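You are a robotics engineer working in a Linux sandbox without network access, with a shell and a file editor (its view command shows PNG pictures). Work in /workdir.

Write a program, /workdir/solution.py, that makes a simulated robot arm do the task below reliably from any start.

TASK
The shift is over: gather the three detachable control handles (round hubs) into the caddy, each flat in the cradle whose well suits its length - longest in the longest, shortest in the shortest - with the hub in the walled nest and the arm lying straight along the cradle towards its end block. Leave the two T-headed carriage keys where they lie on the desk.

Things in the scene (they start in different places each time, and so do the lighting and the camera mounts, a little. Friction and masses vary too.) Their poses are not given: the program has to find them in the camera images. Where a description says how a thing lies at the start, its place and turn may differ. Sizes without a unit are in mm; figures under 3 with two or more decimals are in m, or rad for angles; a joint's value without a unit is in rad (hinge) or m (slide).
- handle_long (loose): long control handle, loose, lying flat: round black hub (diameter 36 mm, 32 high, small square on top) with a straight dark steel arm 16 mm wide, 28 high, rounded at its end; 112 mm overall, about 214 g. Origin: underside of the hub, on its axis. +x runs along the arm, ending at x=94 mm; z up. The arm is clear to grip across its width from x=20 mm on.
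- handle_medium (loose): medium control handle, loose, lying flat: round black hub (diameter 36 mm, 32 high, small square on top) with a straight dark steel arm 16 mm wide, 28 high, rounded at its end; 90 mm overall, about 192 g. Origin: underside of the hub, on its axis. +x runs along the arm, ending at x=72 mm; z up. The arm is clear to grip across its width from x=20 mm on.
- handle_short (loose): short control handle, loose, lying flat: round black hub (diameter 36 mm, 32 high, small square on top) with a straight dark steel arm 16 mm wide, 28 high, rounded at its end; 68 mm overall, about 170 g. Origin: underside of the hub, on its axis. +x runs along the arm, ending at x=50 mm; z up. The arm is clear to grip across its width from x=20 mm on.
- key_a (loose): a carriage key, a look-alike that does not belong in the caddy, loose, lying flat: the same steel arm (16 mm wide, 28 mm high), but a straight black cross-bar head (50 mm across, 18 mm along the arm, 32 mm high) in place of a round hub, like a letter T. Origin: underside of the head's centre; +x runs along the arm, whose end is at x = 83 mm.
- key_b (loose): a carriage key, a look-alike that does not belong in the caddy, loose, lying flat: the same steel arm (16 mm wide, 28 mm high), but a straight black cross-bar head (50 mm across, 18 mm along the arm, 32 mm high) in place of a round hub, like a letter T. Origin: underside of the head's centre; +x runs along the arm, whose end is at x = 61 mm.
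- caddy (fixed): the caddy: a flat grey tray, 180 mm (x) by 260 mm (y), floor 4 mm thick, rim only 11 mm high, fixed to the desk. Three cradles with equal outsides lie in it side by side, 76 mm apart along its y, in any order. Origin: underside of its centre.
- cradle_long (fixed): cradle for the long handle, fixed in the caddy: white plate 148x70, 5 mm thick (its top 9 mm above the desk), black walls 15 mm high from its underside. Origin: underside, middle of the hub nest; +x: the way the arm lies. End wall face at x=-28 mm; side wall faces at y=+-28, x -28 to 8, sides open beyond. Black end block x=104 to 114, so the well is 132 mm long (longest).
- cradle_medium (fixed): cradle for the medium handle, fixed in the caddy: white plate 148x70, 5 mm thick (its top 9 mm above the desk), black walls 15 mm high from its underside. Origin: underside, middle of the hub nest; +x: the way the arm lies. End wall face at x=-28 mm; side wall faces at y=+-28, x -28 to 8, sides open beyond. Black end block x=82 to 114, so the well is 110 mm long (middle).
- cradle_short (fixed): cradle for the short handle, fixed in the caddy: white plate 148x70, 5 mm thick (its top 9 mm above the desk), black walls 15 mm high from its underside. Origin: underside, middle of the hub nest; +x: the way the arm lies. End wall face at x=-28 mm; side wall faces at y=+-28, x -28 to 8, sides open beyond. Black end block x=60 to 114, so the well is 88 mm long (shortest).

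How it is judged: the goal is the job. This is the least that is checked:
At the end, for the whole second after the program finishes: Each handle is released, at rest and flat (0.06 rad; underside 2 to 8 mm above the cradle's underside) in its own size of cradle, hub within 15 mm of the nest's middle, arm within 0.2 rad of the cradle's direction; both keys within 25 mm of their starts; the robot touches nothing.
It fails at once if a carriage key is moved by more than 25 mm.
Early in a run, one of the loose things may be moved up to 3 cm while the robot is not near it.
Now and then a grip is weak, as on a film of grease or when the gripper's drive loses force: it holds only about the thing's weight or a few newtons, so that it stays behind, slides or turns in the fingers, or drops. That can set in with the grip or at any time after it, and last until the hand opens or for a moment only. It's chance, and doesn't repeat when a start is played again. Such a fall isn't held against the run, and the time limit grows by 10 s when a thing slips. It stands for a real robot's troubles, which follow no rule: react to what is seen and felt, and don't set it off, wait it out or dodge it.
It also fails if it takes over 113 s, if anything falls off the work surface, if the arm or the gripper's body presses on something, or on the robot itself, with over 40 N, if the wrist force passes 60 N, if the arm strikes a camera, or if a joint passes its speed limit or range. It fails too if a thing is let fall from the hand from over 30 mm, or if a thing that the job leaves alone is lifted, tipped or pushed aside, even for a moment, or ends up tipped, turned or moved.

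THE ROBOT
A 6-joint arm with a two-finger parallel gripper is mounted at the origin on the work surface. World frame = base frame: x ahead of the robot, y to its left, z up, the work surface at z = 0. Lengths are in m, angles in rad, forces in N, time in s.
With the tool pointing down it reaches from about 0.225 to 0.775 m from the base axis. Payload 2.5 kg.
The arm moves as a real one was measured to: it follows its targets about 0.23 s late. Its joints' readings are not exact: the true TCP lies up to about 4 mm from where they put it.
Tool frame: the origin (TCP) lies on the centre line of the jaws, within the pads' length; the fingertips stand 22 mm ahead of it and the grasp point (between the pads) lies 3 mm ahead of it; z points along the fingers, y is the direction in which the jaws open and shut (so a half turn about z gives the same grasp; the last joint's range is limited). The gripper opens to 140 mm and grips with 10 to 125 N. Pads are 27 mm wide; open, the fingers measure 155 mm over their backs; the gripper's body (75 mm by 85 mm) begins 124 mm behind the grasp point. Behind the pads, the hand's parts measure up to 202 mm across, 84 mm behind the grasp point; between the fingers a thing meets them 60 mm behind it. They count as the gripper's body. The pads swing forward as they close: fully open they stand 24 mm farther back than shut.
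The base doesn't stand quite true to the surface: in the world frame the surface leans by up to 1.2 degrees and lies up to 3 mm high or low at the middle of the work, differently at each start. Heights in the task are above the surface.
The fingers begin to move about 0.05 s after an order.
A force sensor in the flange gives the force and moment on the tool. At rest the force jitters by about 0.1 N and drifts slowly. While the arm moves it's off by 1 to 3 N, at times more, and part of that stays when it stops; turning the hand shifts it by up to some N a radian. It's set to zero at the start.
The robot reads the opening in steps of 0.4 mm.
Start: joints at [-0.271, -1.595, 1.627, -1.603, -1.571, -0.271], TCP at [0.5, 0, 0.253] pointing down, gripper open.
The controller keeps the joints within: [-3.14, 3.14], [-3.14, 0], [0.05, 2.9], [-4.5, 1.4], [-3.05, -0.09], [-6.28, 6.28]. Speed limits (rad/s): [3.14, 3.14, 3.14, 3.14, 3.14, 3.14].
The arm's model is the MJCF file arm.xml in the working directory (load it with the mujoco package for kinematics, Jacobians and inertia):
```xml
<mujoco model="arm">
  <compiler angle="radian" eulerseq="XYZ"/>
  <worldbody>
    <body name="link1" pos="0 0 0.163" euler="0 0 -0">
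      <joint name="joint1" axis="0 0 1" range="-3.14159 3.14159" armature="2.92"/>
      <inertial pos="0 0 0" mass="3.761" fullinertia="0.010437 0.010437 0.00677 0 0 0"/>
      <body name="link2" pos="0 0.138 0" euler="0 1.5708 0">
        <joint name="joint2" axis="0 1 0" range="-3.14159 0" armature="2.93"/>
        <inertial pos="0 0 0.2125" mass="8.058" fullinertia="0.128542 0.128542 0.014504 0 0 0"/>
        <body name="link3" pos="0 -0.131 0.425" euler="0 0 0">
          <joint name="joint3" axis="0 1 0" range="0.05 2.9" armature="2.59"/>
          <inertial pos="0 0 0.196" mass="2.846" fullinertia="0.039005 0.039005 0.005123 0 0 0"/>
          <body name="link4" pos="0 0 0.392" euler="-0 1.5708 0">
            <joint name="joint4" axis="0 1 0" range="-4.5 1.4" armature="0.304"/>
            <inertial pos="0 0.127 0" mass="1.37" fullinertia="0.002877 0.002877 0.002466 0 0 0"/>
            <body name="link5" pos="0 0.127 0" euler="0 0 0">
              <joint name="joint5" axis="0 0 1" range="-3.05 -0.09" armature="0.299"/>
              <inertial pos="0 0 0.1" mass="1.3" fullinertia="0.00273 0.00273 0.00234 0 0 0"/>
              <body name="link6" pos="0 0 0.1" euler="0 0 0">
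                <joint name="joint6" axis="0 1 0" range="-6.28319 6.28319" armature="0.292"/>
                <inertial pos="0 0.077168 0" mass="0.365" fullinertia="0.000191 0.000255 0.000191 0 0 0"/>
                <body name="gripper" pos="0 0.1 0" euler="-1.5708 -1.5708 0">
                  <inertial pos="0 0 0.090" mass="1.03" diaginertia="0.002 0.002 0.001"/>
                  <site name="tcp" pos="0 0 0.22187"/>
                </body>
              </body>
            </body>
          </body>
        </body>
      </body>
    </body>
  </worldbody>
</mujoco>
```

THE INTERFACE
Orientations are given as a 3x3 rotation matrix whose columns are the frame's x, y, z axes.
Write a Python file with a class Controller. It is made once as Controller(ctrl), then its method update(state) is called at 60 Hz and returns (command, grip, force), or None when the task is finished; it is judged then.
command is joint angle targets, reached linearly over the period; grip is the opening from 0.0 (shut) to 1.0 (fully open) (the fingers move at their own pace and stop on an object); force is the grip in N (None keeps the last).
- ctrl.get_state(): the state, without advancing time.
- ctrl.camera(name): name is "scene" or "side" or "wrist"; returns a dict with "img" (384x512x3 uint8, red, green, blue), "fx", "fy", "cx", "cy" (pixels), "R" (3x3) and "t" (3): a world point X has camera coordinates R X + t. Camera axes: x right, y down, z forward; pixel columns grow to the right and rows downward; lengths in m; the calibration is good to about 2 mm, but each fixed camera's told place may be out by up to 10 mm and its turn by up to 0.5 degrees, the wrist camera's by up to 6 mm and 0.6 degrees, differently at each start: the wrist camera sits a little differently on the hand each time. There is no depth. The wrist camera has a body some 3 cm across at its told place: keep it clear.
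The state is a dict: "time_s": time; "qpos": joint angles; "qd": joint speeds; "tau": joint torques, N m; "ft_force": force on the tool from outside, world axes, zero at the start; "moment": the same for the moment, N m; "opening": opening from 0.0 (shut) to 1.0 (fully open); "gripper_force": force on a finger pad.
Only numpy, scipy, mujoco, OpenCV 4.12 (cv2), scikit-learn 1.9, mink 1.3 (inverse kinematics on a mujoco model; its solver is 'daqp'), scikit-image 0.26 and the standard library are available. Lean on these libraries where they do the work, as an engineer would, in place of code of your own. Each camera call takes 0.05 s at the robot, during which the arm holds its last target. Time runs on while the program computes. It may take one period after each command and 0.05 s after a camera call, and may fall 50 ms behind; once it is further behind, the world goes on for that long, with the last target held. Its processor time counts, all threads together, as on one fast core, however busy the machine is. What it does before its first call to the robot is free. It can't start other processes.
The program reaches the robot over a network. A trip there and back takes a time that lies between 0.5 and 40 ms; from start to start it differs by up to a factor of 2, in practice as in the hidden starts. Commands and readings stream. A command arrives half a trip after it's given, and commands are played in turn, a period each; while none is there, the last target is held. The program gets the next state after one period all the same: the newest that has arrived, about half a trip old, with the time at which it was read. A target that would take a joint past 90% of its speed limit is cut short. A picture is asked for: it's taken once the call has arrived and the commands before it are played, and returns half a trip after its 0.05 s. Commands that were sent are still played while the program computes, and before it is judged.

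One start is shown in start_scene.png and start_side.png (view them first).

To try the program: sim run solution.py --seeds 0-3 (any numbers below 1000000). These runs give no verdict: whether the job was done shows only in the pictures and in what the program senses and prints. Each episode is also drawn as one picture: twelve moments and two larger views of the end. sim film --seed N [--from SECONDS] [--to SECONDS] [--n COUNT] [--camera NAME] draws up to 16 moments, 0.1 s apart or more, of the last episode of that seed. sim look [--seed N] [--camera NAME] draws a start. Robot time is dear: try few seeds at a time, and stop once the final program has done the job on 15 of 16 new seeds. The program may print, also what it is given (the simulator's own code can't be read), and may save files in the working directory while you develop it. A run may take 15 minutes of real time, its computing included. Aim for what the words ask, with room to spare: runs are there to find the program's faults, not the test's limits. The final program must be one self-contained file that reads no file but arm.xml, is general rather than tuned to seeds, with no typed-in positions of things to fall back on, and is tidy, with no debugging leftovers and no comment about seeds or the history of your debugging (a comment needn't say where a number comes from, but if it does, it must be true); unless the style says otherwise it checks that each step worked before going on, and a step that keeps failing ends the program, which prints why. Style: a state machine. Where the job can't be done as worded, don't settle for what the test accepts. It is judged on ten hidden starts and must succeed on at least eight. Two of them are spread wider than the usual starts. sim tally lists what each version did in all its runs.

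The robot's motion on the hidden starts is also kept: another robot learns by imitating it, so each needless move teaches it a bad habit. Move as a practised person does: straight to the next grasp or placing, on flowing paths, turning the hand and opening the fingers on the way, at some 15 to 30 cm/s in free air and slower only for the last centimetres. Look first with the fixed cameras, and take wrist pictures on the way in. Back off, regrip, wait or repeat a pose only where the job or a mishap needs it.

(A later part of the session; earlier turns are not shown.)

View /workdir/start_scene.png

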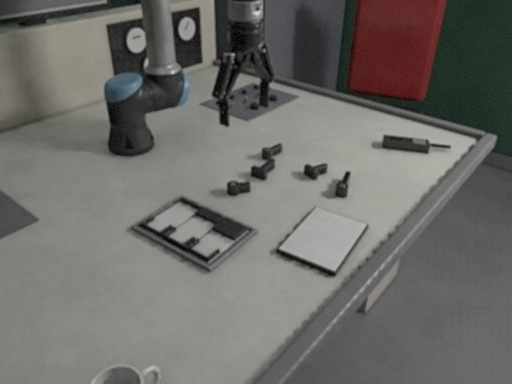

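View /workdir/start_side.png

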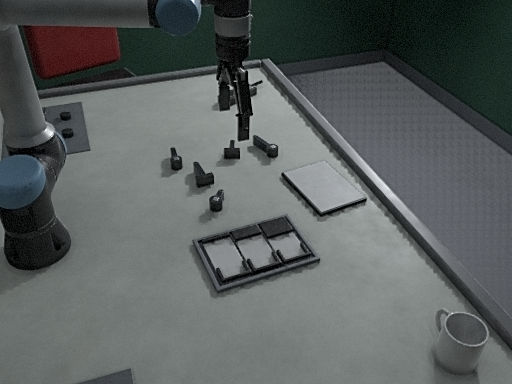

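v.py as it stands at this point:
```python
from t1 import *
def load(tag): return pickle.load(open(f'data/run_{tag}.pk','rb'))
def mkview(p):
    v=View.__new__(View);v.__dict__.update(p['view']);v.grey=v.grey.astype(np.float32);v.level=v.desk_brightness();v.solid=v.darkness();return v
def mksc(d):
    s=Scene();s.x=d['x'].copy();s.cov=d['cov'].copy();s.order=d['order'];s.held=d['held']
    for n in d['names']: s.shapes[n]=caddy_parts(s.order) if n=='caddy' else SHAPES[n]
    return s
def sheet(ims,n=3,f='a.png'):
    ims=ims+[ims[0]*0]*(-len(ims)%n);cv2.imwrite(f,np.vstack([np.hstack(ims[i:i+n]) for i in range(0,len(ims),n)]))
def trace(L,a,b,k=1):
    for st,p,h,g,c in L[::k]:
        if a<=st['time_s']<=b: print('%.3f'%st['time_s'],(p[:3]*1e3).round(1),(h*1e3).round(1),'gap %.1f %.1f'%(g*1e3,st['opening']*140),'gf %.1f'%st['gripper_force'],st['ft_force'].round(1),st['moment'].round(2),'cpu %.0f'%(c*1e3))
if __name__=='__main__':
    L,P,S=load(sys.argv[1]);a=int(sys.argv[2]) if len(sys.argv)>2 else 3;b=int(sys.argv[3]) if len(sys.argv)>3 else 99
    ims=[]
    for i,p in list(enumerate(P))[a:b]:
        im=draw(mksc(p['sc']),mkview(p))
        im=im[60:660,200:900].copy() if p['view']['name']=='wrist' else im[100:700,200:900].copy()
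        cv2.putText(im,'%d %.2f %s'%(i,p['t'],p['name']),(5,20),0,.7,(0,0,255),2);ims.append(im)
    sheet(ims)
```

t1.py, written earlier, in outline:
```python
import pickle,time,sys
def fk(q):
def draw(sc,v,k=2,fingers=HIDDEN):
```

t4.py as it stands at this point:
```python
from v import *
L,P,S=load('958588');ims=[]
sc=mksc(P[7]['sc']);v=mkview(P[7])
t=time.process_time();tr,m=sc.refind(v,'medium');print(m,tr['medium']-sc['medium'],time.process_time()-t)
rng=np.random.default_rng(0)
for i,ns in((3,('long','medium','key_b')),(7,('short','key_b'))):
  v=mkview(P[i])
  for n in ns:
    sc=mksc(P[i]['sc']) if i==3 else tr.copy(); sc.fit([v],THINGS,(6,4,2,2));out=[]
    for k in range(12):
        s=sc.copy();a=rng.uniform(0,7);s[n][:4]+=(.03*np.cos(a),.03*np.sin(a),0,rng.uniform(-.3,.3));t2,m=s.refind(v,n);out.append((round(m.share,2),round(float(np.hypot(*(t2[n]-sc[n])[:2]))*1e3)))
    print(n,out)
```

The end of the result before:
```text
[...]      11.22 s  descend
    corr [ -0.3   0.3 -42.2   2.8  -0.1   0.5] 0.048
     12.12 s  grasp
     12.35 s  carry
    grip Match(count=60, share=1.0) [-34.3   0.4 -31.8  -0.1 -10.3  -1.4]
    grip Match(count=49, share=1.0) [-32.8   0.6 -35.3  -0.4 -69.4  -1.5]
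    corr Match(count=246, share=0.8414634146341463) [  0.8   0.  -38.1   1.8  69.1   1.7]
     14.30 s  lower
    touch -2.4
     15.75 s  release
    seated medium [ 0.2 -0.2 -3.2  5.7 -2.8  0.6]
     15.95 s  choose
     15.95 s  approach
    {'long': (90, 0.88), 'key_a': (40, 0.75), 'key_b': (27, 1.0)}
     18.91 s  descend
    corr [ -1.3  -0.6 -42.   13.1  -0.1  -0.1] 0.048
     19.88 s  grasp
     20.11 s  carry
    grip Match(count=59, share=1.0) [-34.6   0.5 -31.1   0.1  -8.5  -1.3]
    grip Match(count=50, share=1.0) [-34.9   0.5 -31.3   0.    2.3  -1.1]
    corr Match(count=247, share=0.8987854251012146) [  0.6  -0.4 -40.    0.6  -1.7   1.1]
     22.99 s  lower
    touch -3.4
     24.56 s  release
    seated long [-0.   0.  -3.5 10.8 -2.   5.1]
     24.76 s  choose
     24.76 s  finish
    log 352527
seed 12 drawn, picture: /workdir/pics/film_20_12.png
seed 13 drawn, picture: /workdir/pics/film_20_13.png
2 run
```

```bash
cd /workdir; python v.py 352527 3 15; python -c "
from v import *
L,P,S=load('352527');trace(L,4.6,9.6,5)"
```

View /workdir/a.png

View /workdir/pics/film_20_13.png

```text
4.617 [543.7 289.8  28.8] [543.6 289.7  32.1] gap 48.0 48.0 gf 0.0 [ 3.   2.  -0.2] [ 0.   -0.02 -0.08] cpu 0
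4.700 [543.7 289.8  28.8] [543.6 289.8  30.5] gap 0.0 48.0 gf 0.0 [ 2.9  1.9 -0.2] [-0.   -0.02 -0.08] cpu 0
4.783 [543.7 289.8  28.8] [543.6 289.8  29.6] gap 0.0 34.0 gf 0.0 [ 3.   2.  -0.1] [ 0.01 -0.01 -0.08] cpu 0
4.867 [543.7 289.8  28.8] [543.7 289.8  29.3] gap 0.0 14.0 gf 43.2 [-0.1  1.  15.5] [-0.47  1.06 -0.13] cpu 1
4.950 [543.7 289.8  30.1] [543.9 289.8  29.4] gap 0.0 14.0 gf 46.2 [2.4 1.5 6.5] [-0.16  0.38 -0.09] cpu 1
5.033 [543.7 289.8  35.5] [543.9 289.8  29.4] gap 0.0 14.0 gf 46.2 [2.3 1.5 5.6] [-0.14  0.31 -0.09] cpu 0
5.117 [543.7 289.8  46.4] [543.7 289.8  29.7] gap 0.0 14.0 gf 45.4 [ 3.3  1.8 -2.1] [ 0.02 -0.04 -0.08] cpu 0
5.200 [543.7 289.2  61.7] [543.4 289.7  31.9] gap 0.0 14.0 gf 44.8 [ 3.4  2.2 -2.3] [-0.01 -0.01 -0.08] cpu 0
5.283 [543.9 285.9  78.3] [543.4 289.7  37.8] gap 0.0 14.0 gf 44.1 [ 3.2  2.5 -2.9] [ 0.06 -0.03 -0.09] cpu 19
5.450 [544.2 278.1  92.1] [543.9 288.6  58.9] gap 0.0 14.0 gf 44.1 [ 2.8  2.7 -1.1] [ 0.04 -0.04 -0.08] cpu 1
5.533 [544.9 265.1 100.8] [543.9 287.2  68. ] gap 0.0 14.0 gf 44.1 [ 3.3  2.5 -1.8] [ 0.14 -0.   -0.09] cpu 0
5.617 [545.8 247.2 104.3] [544.1 283.3  78.2] gap 0.0 14.0 gf 44.1 [ 2.7  3.5 -1.6] [ 0.2  -0.01 -0.09] cpu 0
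5.700 [546.9 225.6 104.7] [544.6 275.7  87.9] gap 0.0 14.0 gf 44.1 [ 3.3  3.3 -1.9] [ 0.21 -0.01 -0.09] cpu 0
5.783 [548.1 202.4 104.7] [545.3 263.6  95.3] gap 0.0 14.0 gf 44.1 [ 4.   3.7 -2. ] [ 0.2   0.   -0.09] cpu 0
5.867 [549.3 179.1 104.7] [546.4 247.4  99.8] gap 0.0 14.0 gf 44.1 [ 2.9  3.2 -1. ] [ 0.17 -0.02 -0.09] cpu 1
5.950 [550.5 155.8 104.7] [547.5 228.  102.2] gap 0.0 14.0 gf 44.1 [ 3.   2.7 -0. ] [ 0.12 -0.03 -0.09] cpu 0
6.033 [551.7 132.5 104.7] [548.7 206.7 103.5] gap 0.0 14.0 gf 44.1 [ 3.8  2.9 -1.2] [ 0.08 -0.02 -0.09] cpu 0
6.117 [552.9 109.2 104.7] [550.  184.4 104.1] gap 0.0 14.0 gf 44.1 [ 4.2  2.6 -2.2] [ 0.07 -0.02 -0.09] cpu 0
6.200 [554.   85.9 104.7] [551.2 161.6 104.4] gap 0.0 14.0 gf 44.1 [ 3.6  2.8 -1.3] [ 0.06 -0.03 -0.08] cpu 0
6.283 [555.2  62.6 104.7] [552.4 138.6 104.5] gap 0.0 14.0 gf 44.1 [ 4.2  2.7 -1.6] [ 0.05 -0.03 -0.09] cpu 1
6.367 [556.4  39.3 104.7] [553.6 115.5 104.6] gap 0.0 14.0 gf 44.1 [ 3.8  1.7 -1.6] [ 0.05 -0.03 -0.09] cpu 0
6.450 [557.6  16.  104.7] [554.8  92.3 104.6] gap 0.0 14.0 gf 44.1 [ 3.7  1.8 -1.8] [ 0.05 -0.03 -0.08] cpu 0
6.533 [558.8  -7.3 104.7] [556.1  69.  104.6] gap 0.0 14.0 gf 44.1 [ 4.9  2.  -1.8] [ 0.05 -0.04 -0.08] cpu 0
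6.617 [560.  -30.6 104.7] [557.2  45.8 104.6] gap 0.0 14.0 gf 44.1 [ 3.1  2.6 -2.3] [ 0.05 -0.02 -0.08] cpu 1
6.700 [561.2 -53.9 104.7] [558.4  22.6 104.6] gap 0.0 14.0 gf 44.1 [ 3.   2.  -2.3] [ 0.05 -0.03 -0.08] cpu 0
6.783 [562.3 -77.2 104.7] [559.6  -0.7 104.6] gap 0.0 14.0 gf 44.1 [ 4.3  1.5 -2.2] [ 0.04 -0.03 -0.09] cpu 1
6.867 [ 563.5 -100.3  104.7] [560.7 -23.9 104.6] gap 0.0 14.0 gf 44.1 [ 2.7  1.8 -2.4] [ 0.05 -0.03 -0.08] cpu 0
6.950 [ 564.6 -121.4  104.7] [561.9 -47.2 104.6] gap 0.0 14.0 gf 44.1 [ 2.2  2.6 -2.5] [ 0.05 -0.03 -0.08] cpu 1
7.033 [ 565.5 -138.5  104.5] [563.1 -70.3 104.5] gap 0.0 14.0 gf 44.1 [ 4.   0.3 -2.1] [ 0.03 -0.03 -0.09] cpu 0
7.117 [ 566.1 -150.5  103.3] [564.2 -92.5 104.6] gap 0.0 14.0 gf 44.1 [ 2.8  1.4 -2.1] [-0.02 -0.04 -0.09] cpu 0
7.200 [ 566.4 -157.4  100.5] [ 565.1 -112.7  104.5] gap 0.0 14.0 gf 44.1 [ 3.1  1.6 -1.3] [-0.09 -0.04 -0.09] cpu 0
7.283 [ 566.6 -160.    96.1] [ 565.7 -129.4  103.9] gap 0.0 14.0 gf 44.1 [ 3.1  1.4 -1.8] [-0.12 -0.04 -0.08] cpu 0
7.367 [ 566.6 -160.4   90.7] [ 566.1 -142.   102.4] gap 0.0 14.0 gf 44.1 [ 3.1  0.9 -1.2] [-0.12 -0.03 -0.08] cpu 0
7.533 [ 566.6 -160.2   85. ] [ 566.4 -155.2   96.1] gap 0.0 14.0 gf 44.1 [ 3.   1.2 -1.4] [-0.04 -0.02 -0.08] cpu 0
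7.617 [ 566.7 -159.7   78.4] [ 566.4 -157.7   93.2] gap 0.0 14.0 gf 44.1 [ 3.   1.2 -1.3] [-0.01 -0.02 -0.09] cpu 0
7.700 [ 566.8 -159.3   70.4] [ 566.5 -159.    89.5] gap 0.0 14.0 gf 44.1 [ 3.5  1.6 -1.6] [ 0.01 -0.02 -0.09] cpu 1
7.783 [ 566.8 -159.3   61.4] [ 566.6 -159.5   84.7] gap 0.0 14.0 gf 44.1 [ 3.7  1.8 -0.8] [ 0.04 -0.03 -0.09] cpu 0
7.867 [ 566.8 -159.3   52.8] [ 566.7 -159.5   78.4] gap 0.0 14.0 gf 44.1 [ 3.   2.9 -1.3] [ 0.12 -0.05 -0.08] cpu 0
7.950 [ 566.8 -159.3   46. ] [ 566.8 -159.3   71. ] gap 0.0 14.0 gf 44.1 [ 3.6  2.  -1.6] [ 0.16 -0.05 -0.09] cpu 0
8.033 [ 566.8 -159.3   42.2] [ 566.8 -159.3   63.1] gap 0.0 14.0 gf 44.1 [ 3.4  2.2 -1.6] [ 0.16 -0.06 -0.09] cpu 0
8.117 [ 566.8 -159.3   40.9] [ 566.7 -159.3   55.5] gap 0.0 14.0 gf 44.1 [ 2.8  1.9 -2.1] [ 0.17 -0.05 -0.08] cpu 1
8.200 [ 566.8 -159.3   40.5] [ 566.7 -159.2   49.5] gap 0.0 14.0 gf 44.1 [ 3.1  1.8 -2.4] [ 0.17 -0.06 -0.1 ] cpu 0
8.283 [ 566.8 -159.3   39.9] [ 566.7 -159.2   45.4] gap 0.0 14.0 gf 44.1 [ 3.1  2.5 -2.2] [ 0.17 -0.07 -0.1 ] cpu 1
8.367 [ 566.8 -159.3   39.2] [ 566.6 -159.2   42.9] gap 0.0 14.0 gf 44.1 [ 3.3  2.4 -2.3] [ 0.16 -0.06 -0.1 ] cpu 0
8.450 [ 566.8 -159.3   38.4] [ 566.6 -159.2   41.4] gap 0.0 14.0 gf 44.1 [ 3.7  2.2 -1.7] [ 0.17 -0.05 -0.1 ] cpu 0
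8.533 [ 566.8 -159.3   37.5] [ 566.6 -159.2   40.3] gap 0.0 14.0 gf 44.1 [ 3.6  2.  -1.9] [ 0.17 -0.05 -0.1 ] cpu 0
8.617 [ 566.8 -159.3   36.7] [ 566.7 -159.2   39.3] gap 0.0 14.0 gf 44.1 [ 3.5  2.1 -1.8] [ 0.15 -0.05 -0.1 ] cpu 0
8.700 [ 566.8 -159.3   36. ] [ 566.7 -159.2   38.4] gap 0.0 14.0 gf 44.1 [ 3.5  1.6 -1.7] [ 0.16 -0.06 -0.09] cpu 0
8.783 [ 566.8 -159.3   35.4] [ 566.7 -159.2   37.6] gap 0.0 14.0 gf 44.4 [3.1 2.7 1.1] [ 0.2   0.07 -0.12] cpu 1
8.867 [ 566.8 -159.3   37.7] [ 566.9 -159.3   37.2] gap 42.0 14.0 gf 44.9 [2.2 3.5 6.3] [ 0.18  0.37 -0.16] cpu 1
8.950 [ 566.8 -159.3   37.7] [ 566.9 -159.4   36.8] gap 42.0 23.8 gf 0.0 [ 2.9  2.  -0.2] [ 0.1  -0.02 -0.1 ] cpu 0
9.117 [ 566.8 -159.3   37.8] [ 566.8 -159.3   37.3] gap 48.0 42.0 gf 0.0 [3.4 2.  0.3] [ 0.08 -0.04 -0.09] cpu 1
9.200 [ 566.8 -159.3   39.8] [ 566.8 -159.3   37.5] gap 48.0 44.2 gf 0.0 [ 3.2  2.1 -0.1] [ 0.09 -0.04 -0.09] cpu 1
9.283 [ 566.8 -159.3   46.7] [ 566.8 -159.3   37.7] gap 48.0 48.0 gf 0.0 [ 3.3  1.9 -0.2] [ 0.09 -0.04 -0.09] cpu 0
9.367 [ 566.8 -159.3   59.4] [ 566.7 -159.3   38.6] gap 48.0 48.0 gf 0.0 [ 3.   2.2 -1.1] [ 0.07 -0.03 -0.1 ] cpu 0
9.450 [ 566.7 -158.4   76.2] [ 566.6 -159.2   42. ] gap 48.0 48.0 gf 0.0 [ 3.1  2.4 -0.7] [ 0.08 -0.04 -0.09] cpu 0
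9.533 [ 566.3 -154.3   93.6] [ 566.6 -159.2   49.2] gap 48.0 48.0 gf 0.0 [ 3.4  0.9 -0.8] [ 0.06 -0.05 -0.09] cpu 0
```

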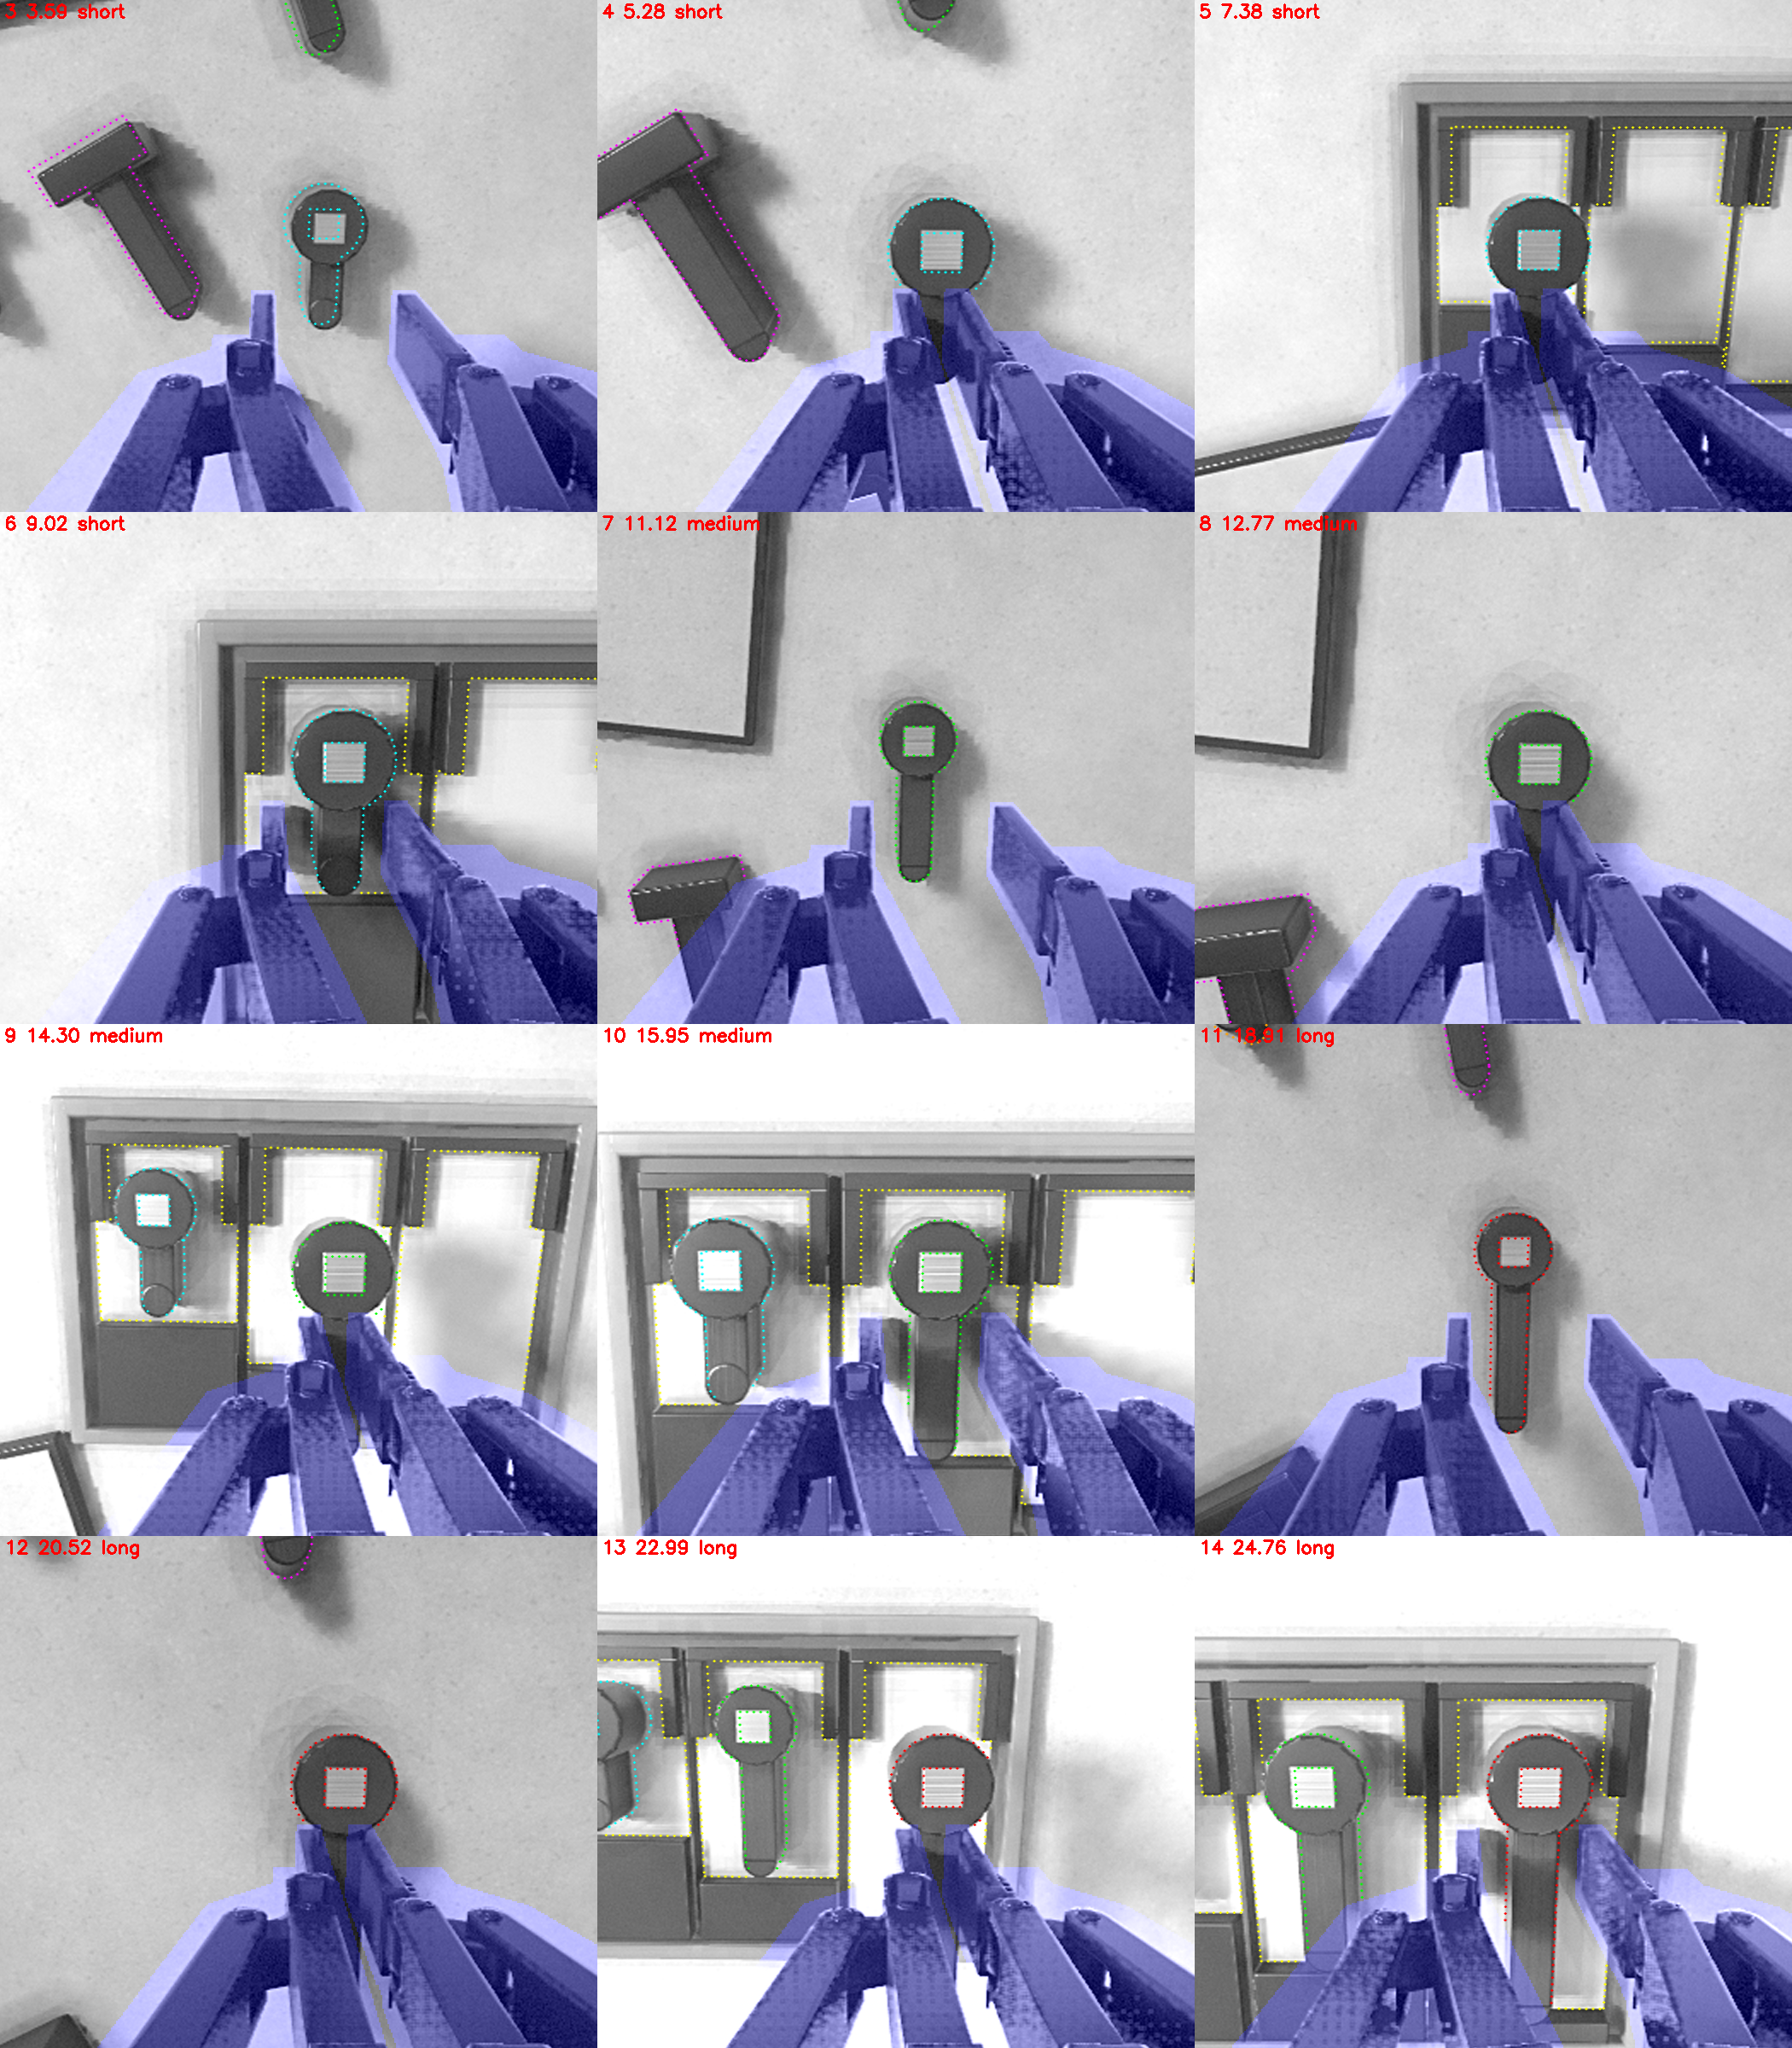

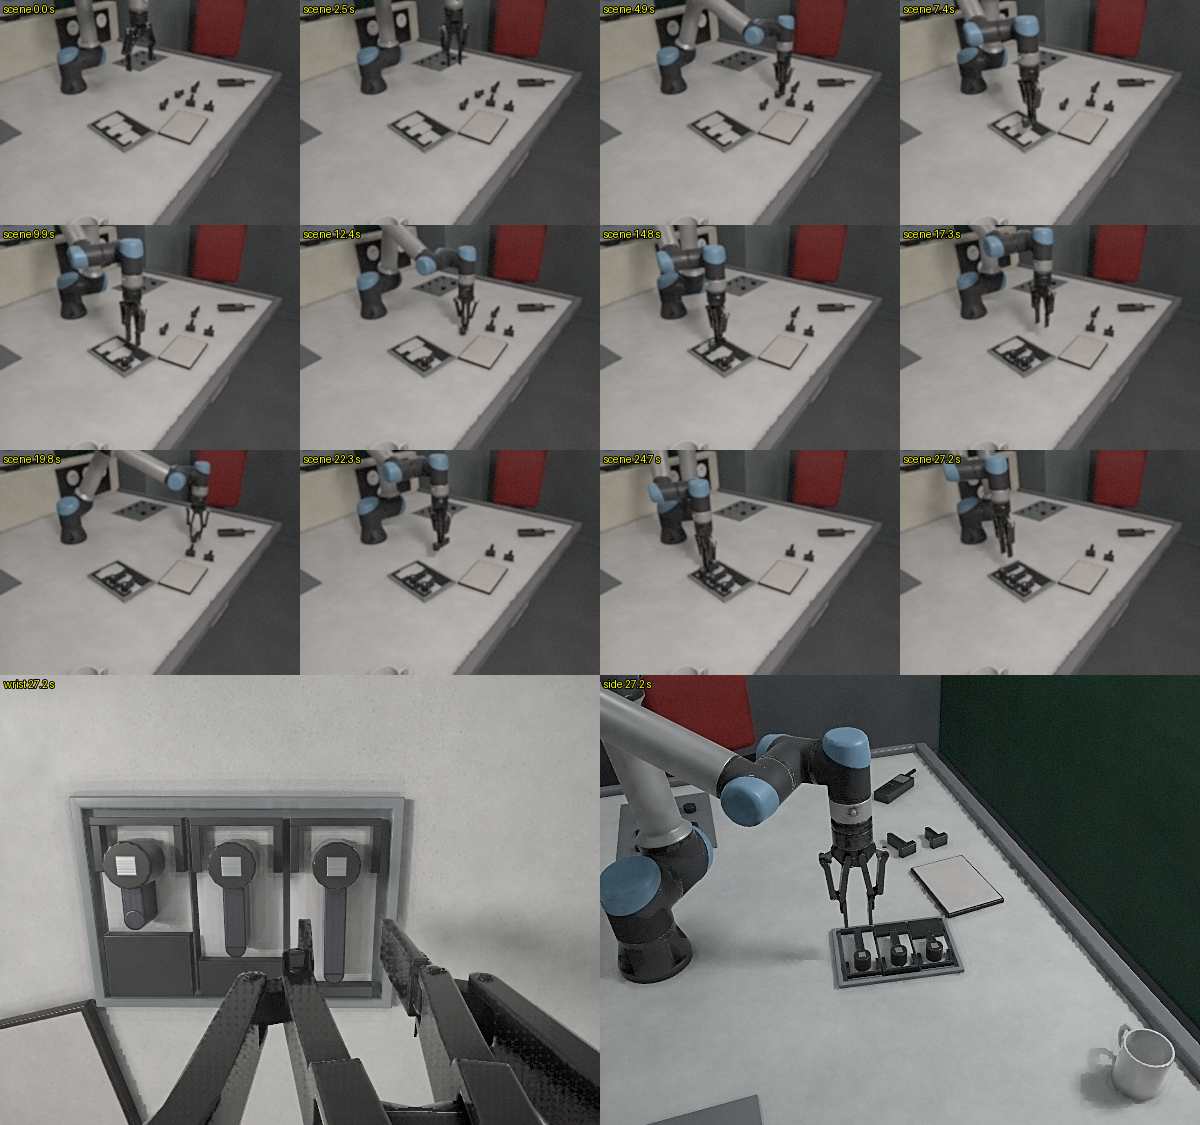

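```bash
cd /workdir; cat > t4.py <<'E'
from v import *
import t1
runs=[load(t) for t in('352527','804639')]
for R,sq,sz in((.018,.0067,.034),(.01775,.0067,.034),(.01775,.0066,.034),(.01775,.0067,.033),(.01775,.0067,.0325),(.0176,.0066,.033)):
  for n in HANDLES:
    SHAPES[n][1]=Part(prism(arc(0,R,0,2*np.pi,33)[:-1],HUB_HEIGHT),DARK,True);SHAPES[n][2]=Part(box((-sq,sq),(-sq,sq),(sz,)),LIGHT)
  out=[]
  for L,P,S in runs:
    for i in (4,8,12):
        s0=mksc(P[i]['sc']);n=s0.held
        for j in (i,i+1):
            tr,m=s0.copy().check_grip(mkview(P[i]),False) if j==i else (None,None)
            if tr is None:
                s=mksc(P[j]['sc']);s.reset(n,s0[n].copy(),(0.001, 0.0005, 0.001, 0.005, 0.005, 0.005));tr,m=s.check_grip(mkview(P[j]),False)
            out.append((tr[n]-s0[n])[[0,2,4]]*1e3)
  print(R,sq,sz);print(np.array(out).T.round(1))
L=runs[0][0];trace(L,12.3,14.4,4)
E
python t4.py
```

```text
0.018 0.0067 0.034
[[  1.2   1.1   0.6   1.4   0.4  -0.1   1.3   0.3   0.9   0.8   1.3   0.6]
 [ -3.2  -3.1  -2.3  -3.6  -1.6  -0.7  -1.9  -1.5  -2.2  -1.7  -1.6  -1.6]
 [-38.1 -36.8  -9.7 -51.1  -8.9   3.9 -34.5  -3.6 -15.  -15.3 -38.9 -17.9]]
0.01775 0.0067 0.034
[[  0.6   0.3   0.1   1.   -0.3  -0.6   0.7  -0.1   0.2   0.2   0.3  -0.1]
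 [ -2.   -1.8  -1.2  -3.5  -0.1   0.3  -0.6  -0.5  -0.8  -0.7  -0.3  -0.2]
 [-30.9 -22.7  -1.1 -47.9   0.9   9.  -25.4   2.3  -2.1  -6.2 -18.3  -7.4]]
0.01775 0.0066 0.034
[[  0.8   0.5   0.1   1.1  -0.3  -0.5   0.6  -0.1   0.2   0.3   0.2  -0.1]
 [ -2.   -1.7  -1.   -3.2   0.2   0.6  -0.2  -0.2  -0.6  -0.3  -0.   -0. ]
 [-35.4 -28.8  -2.3 -52.1   0.4   6.4 -23.    1.3  -4.6  -9.9 -16.4  -7.5]]
0.01775 0.0067 0.033
[[  0.4   0.1  -0.    0.7  -0.5  -0.7   0.4  -0.4  -0.1  -0.2   0.1  -0.2]
 [ -1.7  -1.2  -0.7  -2.7   0.5   1.1  -0.1   0.2  -0.4   0.3   0.1   0.1]
 [-22.3 -16.    3.3 -37.6   8.4  13.2 -14.    9.8   8.4   5.5 -11.7  -1.4]]
0.01775 0.0067 0.0325
[[  0.3   0.2   0.1   0.4  -0.5  -0.7   0.   -0.4  -0.1  -0.2   0.1  -0.2]
 [ -1.4  -1.   -0.5  -2.2   0.8   1.4   0.3   0.6  -0.2   0.6   0.3   0.2]
 [-20.8 -16.9  -1.  -31.7   7.1  13.4  -3.5  11.6   8.2   7.3 -10.8  -1. ]]
0.0176 0.0066 0.033
[[  0.1  -0.1  -0.3   0.4  -0.8  -1.   -0.2  -0.7  -0.5  -0.4  -0.2  -0.6]
 [ -0.6  -0.4   0.4  -2.    1.6   1.9   1.1   1.2   0.9   1.1   1.2   1.3]
 [-21.1 -16.2   4.4 -35.8  10.   14.6  -6.   14.5  10.9   6.8  -8.5   3.7]]
12.317 [534.6 143.1  28.9] [534.6 143.1  29.4] gap 0.0 21.5 gf 0.0 [2.3 2.2 0.3] [ 0.01 -0.01 -0.08] cpu 0
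12.383 [534.6 143.1  29. ] [534.9 143.1  29.5] gap 0.0 14.0 gf 46.2 [2.9 2.1 3. ] [ 0.04 -0.01 -0.08] cpu 0
12.450 [534.6 143.1  30.8] [534.9 143.1  29.5] gap 0.0 14.0 gf 46.8 [1.  2.4 7.6] [ 0.    0.44 -0.08] cpu 0
12.517 [534.6 143.1  35.6] [534.9 143.1  29.5] gap 0.0 14.0 gf 46.7 [1.7 2.1 6.3] [ 0.01  0.3  -0.09] cpu 0
12.583 [534.6 143.1  43.9] [534.7 143.1  29.6] gap 0.0 14.0 gf 45.9 [ 2.7  2.2 -1.9] [ 0.02 -0.05 -0.09] cpu 0
12.650 [534.6 143.   55.3] [534.3 143.1  30.6] gap 0.0 14.0 gf 45.9 [ 2.9  2.  -2.3] [ 0.03 -0.   -0.1 ] cpu 0
12.717 [534.4 141.7  68.5] [534.3 143.1  33.8] gap 0.0 14.0 gf 45.9 [ 2.4  2.4 -3.1] [ 0.02 -0.02 -0.07] cpu 0
12.867 [533.8 138.1  81.5] [534.4 142.6  50.1] gap 0.0 14.0 gf 45.9 [ 3.5  2.4 -1.1] [ 0.06 -0.   -0.1 ] cpu 0
12.933 [532.8 131.5  92.2] [534.7 141.9  58.9] gap 0.0 14.0 gf 45.9 [ 2.9  2.5 -0.3] [ 0.03 -0.05 -0.07] cpu 0
13.000 [531.4 121.7  99.6] [534.4 140.9  66.2] gap 0.0 14.0 gf 45.9 [ 3.2  2.7 -2.4] [ 0.1  -0.02 -0.09] cpu 0
13.067 [529.4 108.6 103.5] [534.  138.6  74.1] gap 0.0 14.0 gf 45.0 [ 2.7  1.9 -1.2] [ 0.12 -0.02 -0.09] cpu 0
13.133 [527.   92.7 104.7] [533.4 134.1  82.3] gap 0.0 14.0 gf 44.4 [ 2.7  2.7 -1.4] [ 0.21 -0.03 -0.09] cpu 1
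13.200 [524.4  75.  104.8] [532.5 127.   89.7] gap 0.0 14.0 gf 44.4 [ 2.4  2.7 -0.9] [ 0.2  -0.03 -0.08] cpu 0
13.267 [521.6  56.6 104.8] [531.2 117.1  95.4] gap 0.0 14.0 gf 44.4 [ 1.9  3.7 -0.3] [ 0.19 -0.04 -0.08] cpu 0
13.333 [518.8  38.1 104.8] [529.4 104.5  99.2] gap 0.0 14.0 gf 44.4 [ 2.2  3.1 -1.2] [ 0.15 -0.03 -0.09] cpu 0
13.400 [516.1  19.6 104.8] [527.3  89.7 101.5] gap 0.0 14.0 gf 44.4 [ 2.7  2.1 -1.6] [ 0.11 -0.03 -0.09] cpu 0
13.467 [513.3   1.2 104.8] [525.   73.4 102.9] gap 0.0 14.0 gf 44.4 [ 2.1  2.2 -2.9] [ 0.08 -0.01 -0.08] cpu 0
13.533 [510.5 -17.3 104.8] [522.5  56.3 103.7] gap 0.0 14.0 gf 44.4 [ 2.9  2.2 -2.4] [ 0.05 -0.03 -0.09] cpu 0
13.600 [507.8 -35.7 104.8] [520.   38.5 104.1] gap 0.0 14.0 gf 44.4 [ 2.1  2.1 -3. ] [ 0.03 -0.01 -0.1 ] cpu 0
13.667 [505.  -54.2 104.8] [517.3  20.5 104.4] gap 0.0 14.0 gf 44.4 [ 3.8  2.2 -2.4] [ 0.04 -0.02 -0.09] cpu 0
13.733 [502.2 -72.7 104.8] [514.6   2.3 104.5] gap 0.0 14.0 gf 44.4 [ 3.6  2.7 -1.1] [ 0.04 -0.02 -0.09] cpu 0
13.800 [499.5 -90.8 104.8] [511.9 -15.9 104.6] gap 0.0 14.0 gf 44.4 [ 2.9  1.7 -1.4] [ 0.04 -0.02 -0.09] cpu 0
13.867 [ 497.  -107.5  104.8] [509.3 -34.3 104.7] gap 0.0 14.0 gf 44.4 [ 3.   2.3 -0.8] [ 0.02 -0.03 -0.09] cpu 0
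13.933 [ 494.9 -121.8  104.7] [506.5 -52.6 104.7] gap 0.0 14.0 gf 44.4 [ 3.   1.9 -1.4] [ 0.02 -0.02 -0.08] cpu 0
14.000 [ 493.2 -132.9  104.2] [503.8 -70.5 104.6] gap 0.0 14.0 gf 44.4 [ 3.4  2.  -1. ] [-0.04 -0.02 -0.09] cpu 1
14.067 [ 492.  -140.7  102.8] [501.1 -87.6 104.6] gap 0.0 14.0 gf 44.4 [ 2.5  1.7 -0.7] [-0.06 -0.02 -0.1 ] cpu 0
14.133 [ 491.3 -145.4  100.4] [ 498.7 -103.   104.5] gap 0.0 14.0 gf 44.4 [ 2.5  1.1 -1.8] [-0.11 -0.01 -0.09] cpu 0
14.200 [ 491.  -147.4   97. ] [ 496.6 -116.1  104.1] gap 0.0 14.0 gf 44.4 [ 3.   2.  -2.5] [-0.16 -0.01 -0.09] cpu 0
14.267 [ 491.  -147.9   93. ] [ 494.8 -126.7  103.1] gap 0.0 14.0 gf 44.4 [ 3.1  1.1 -1.8] [-0.14  0.   -0.1 ] cpu 0
```

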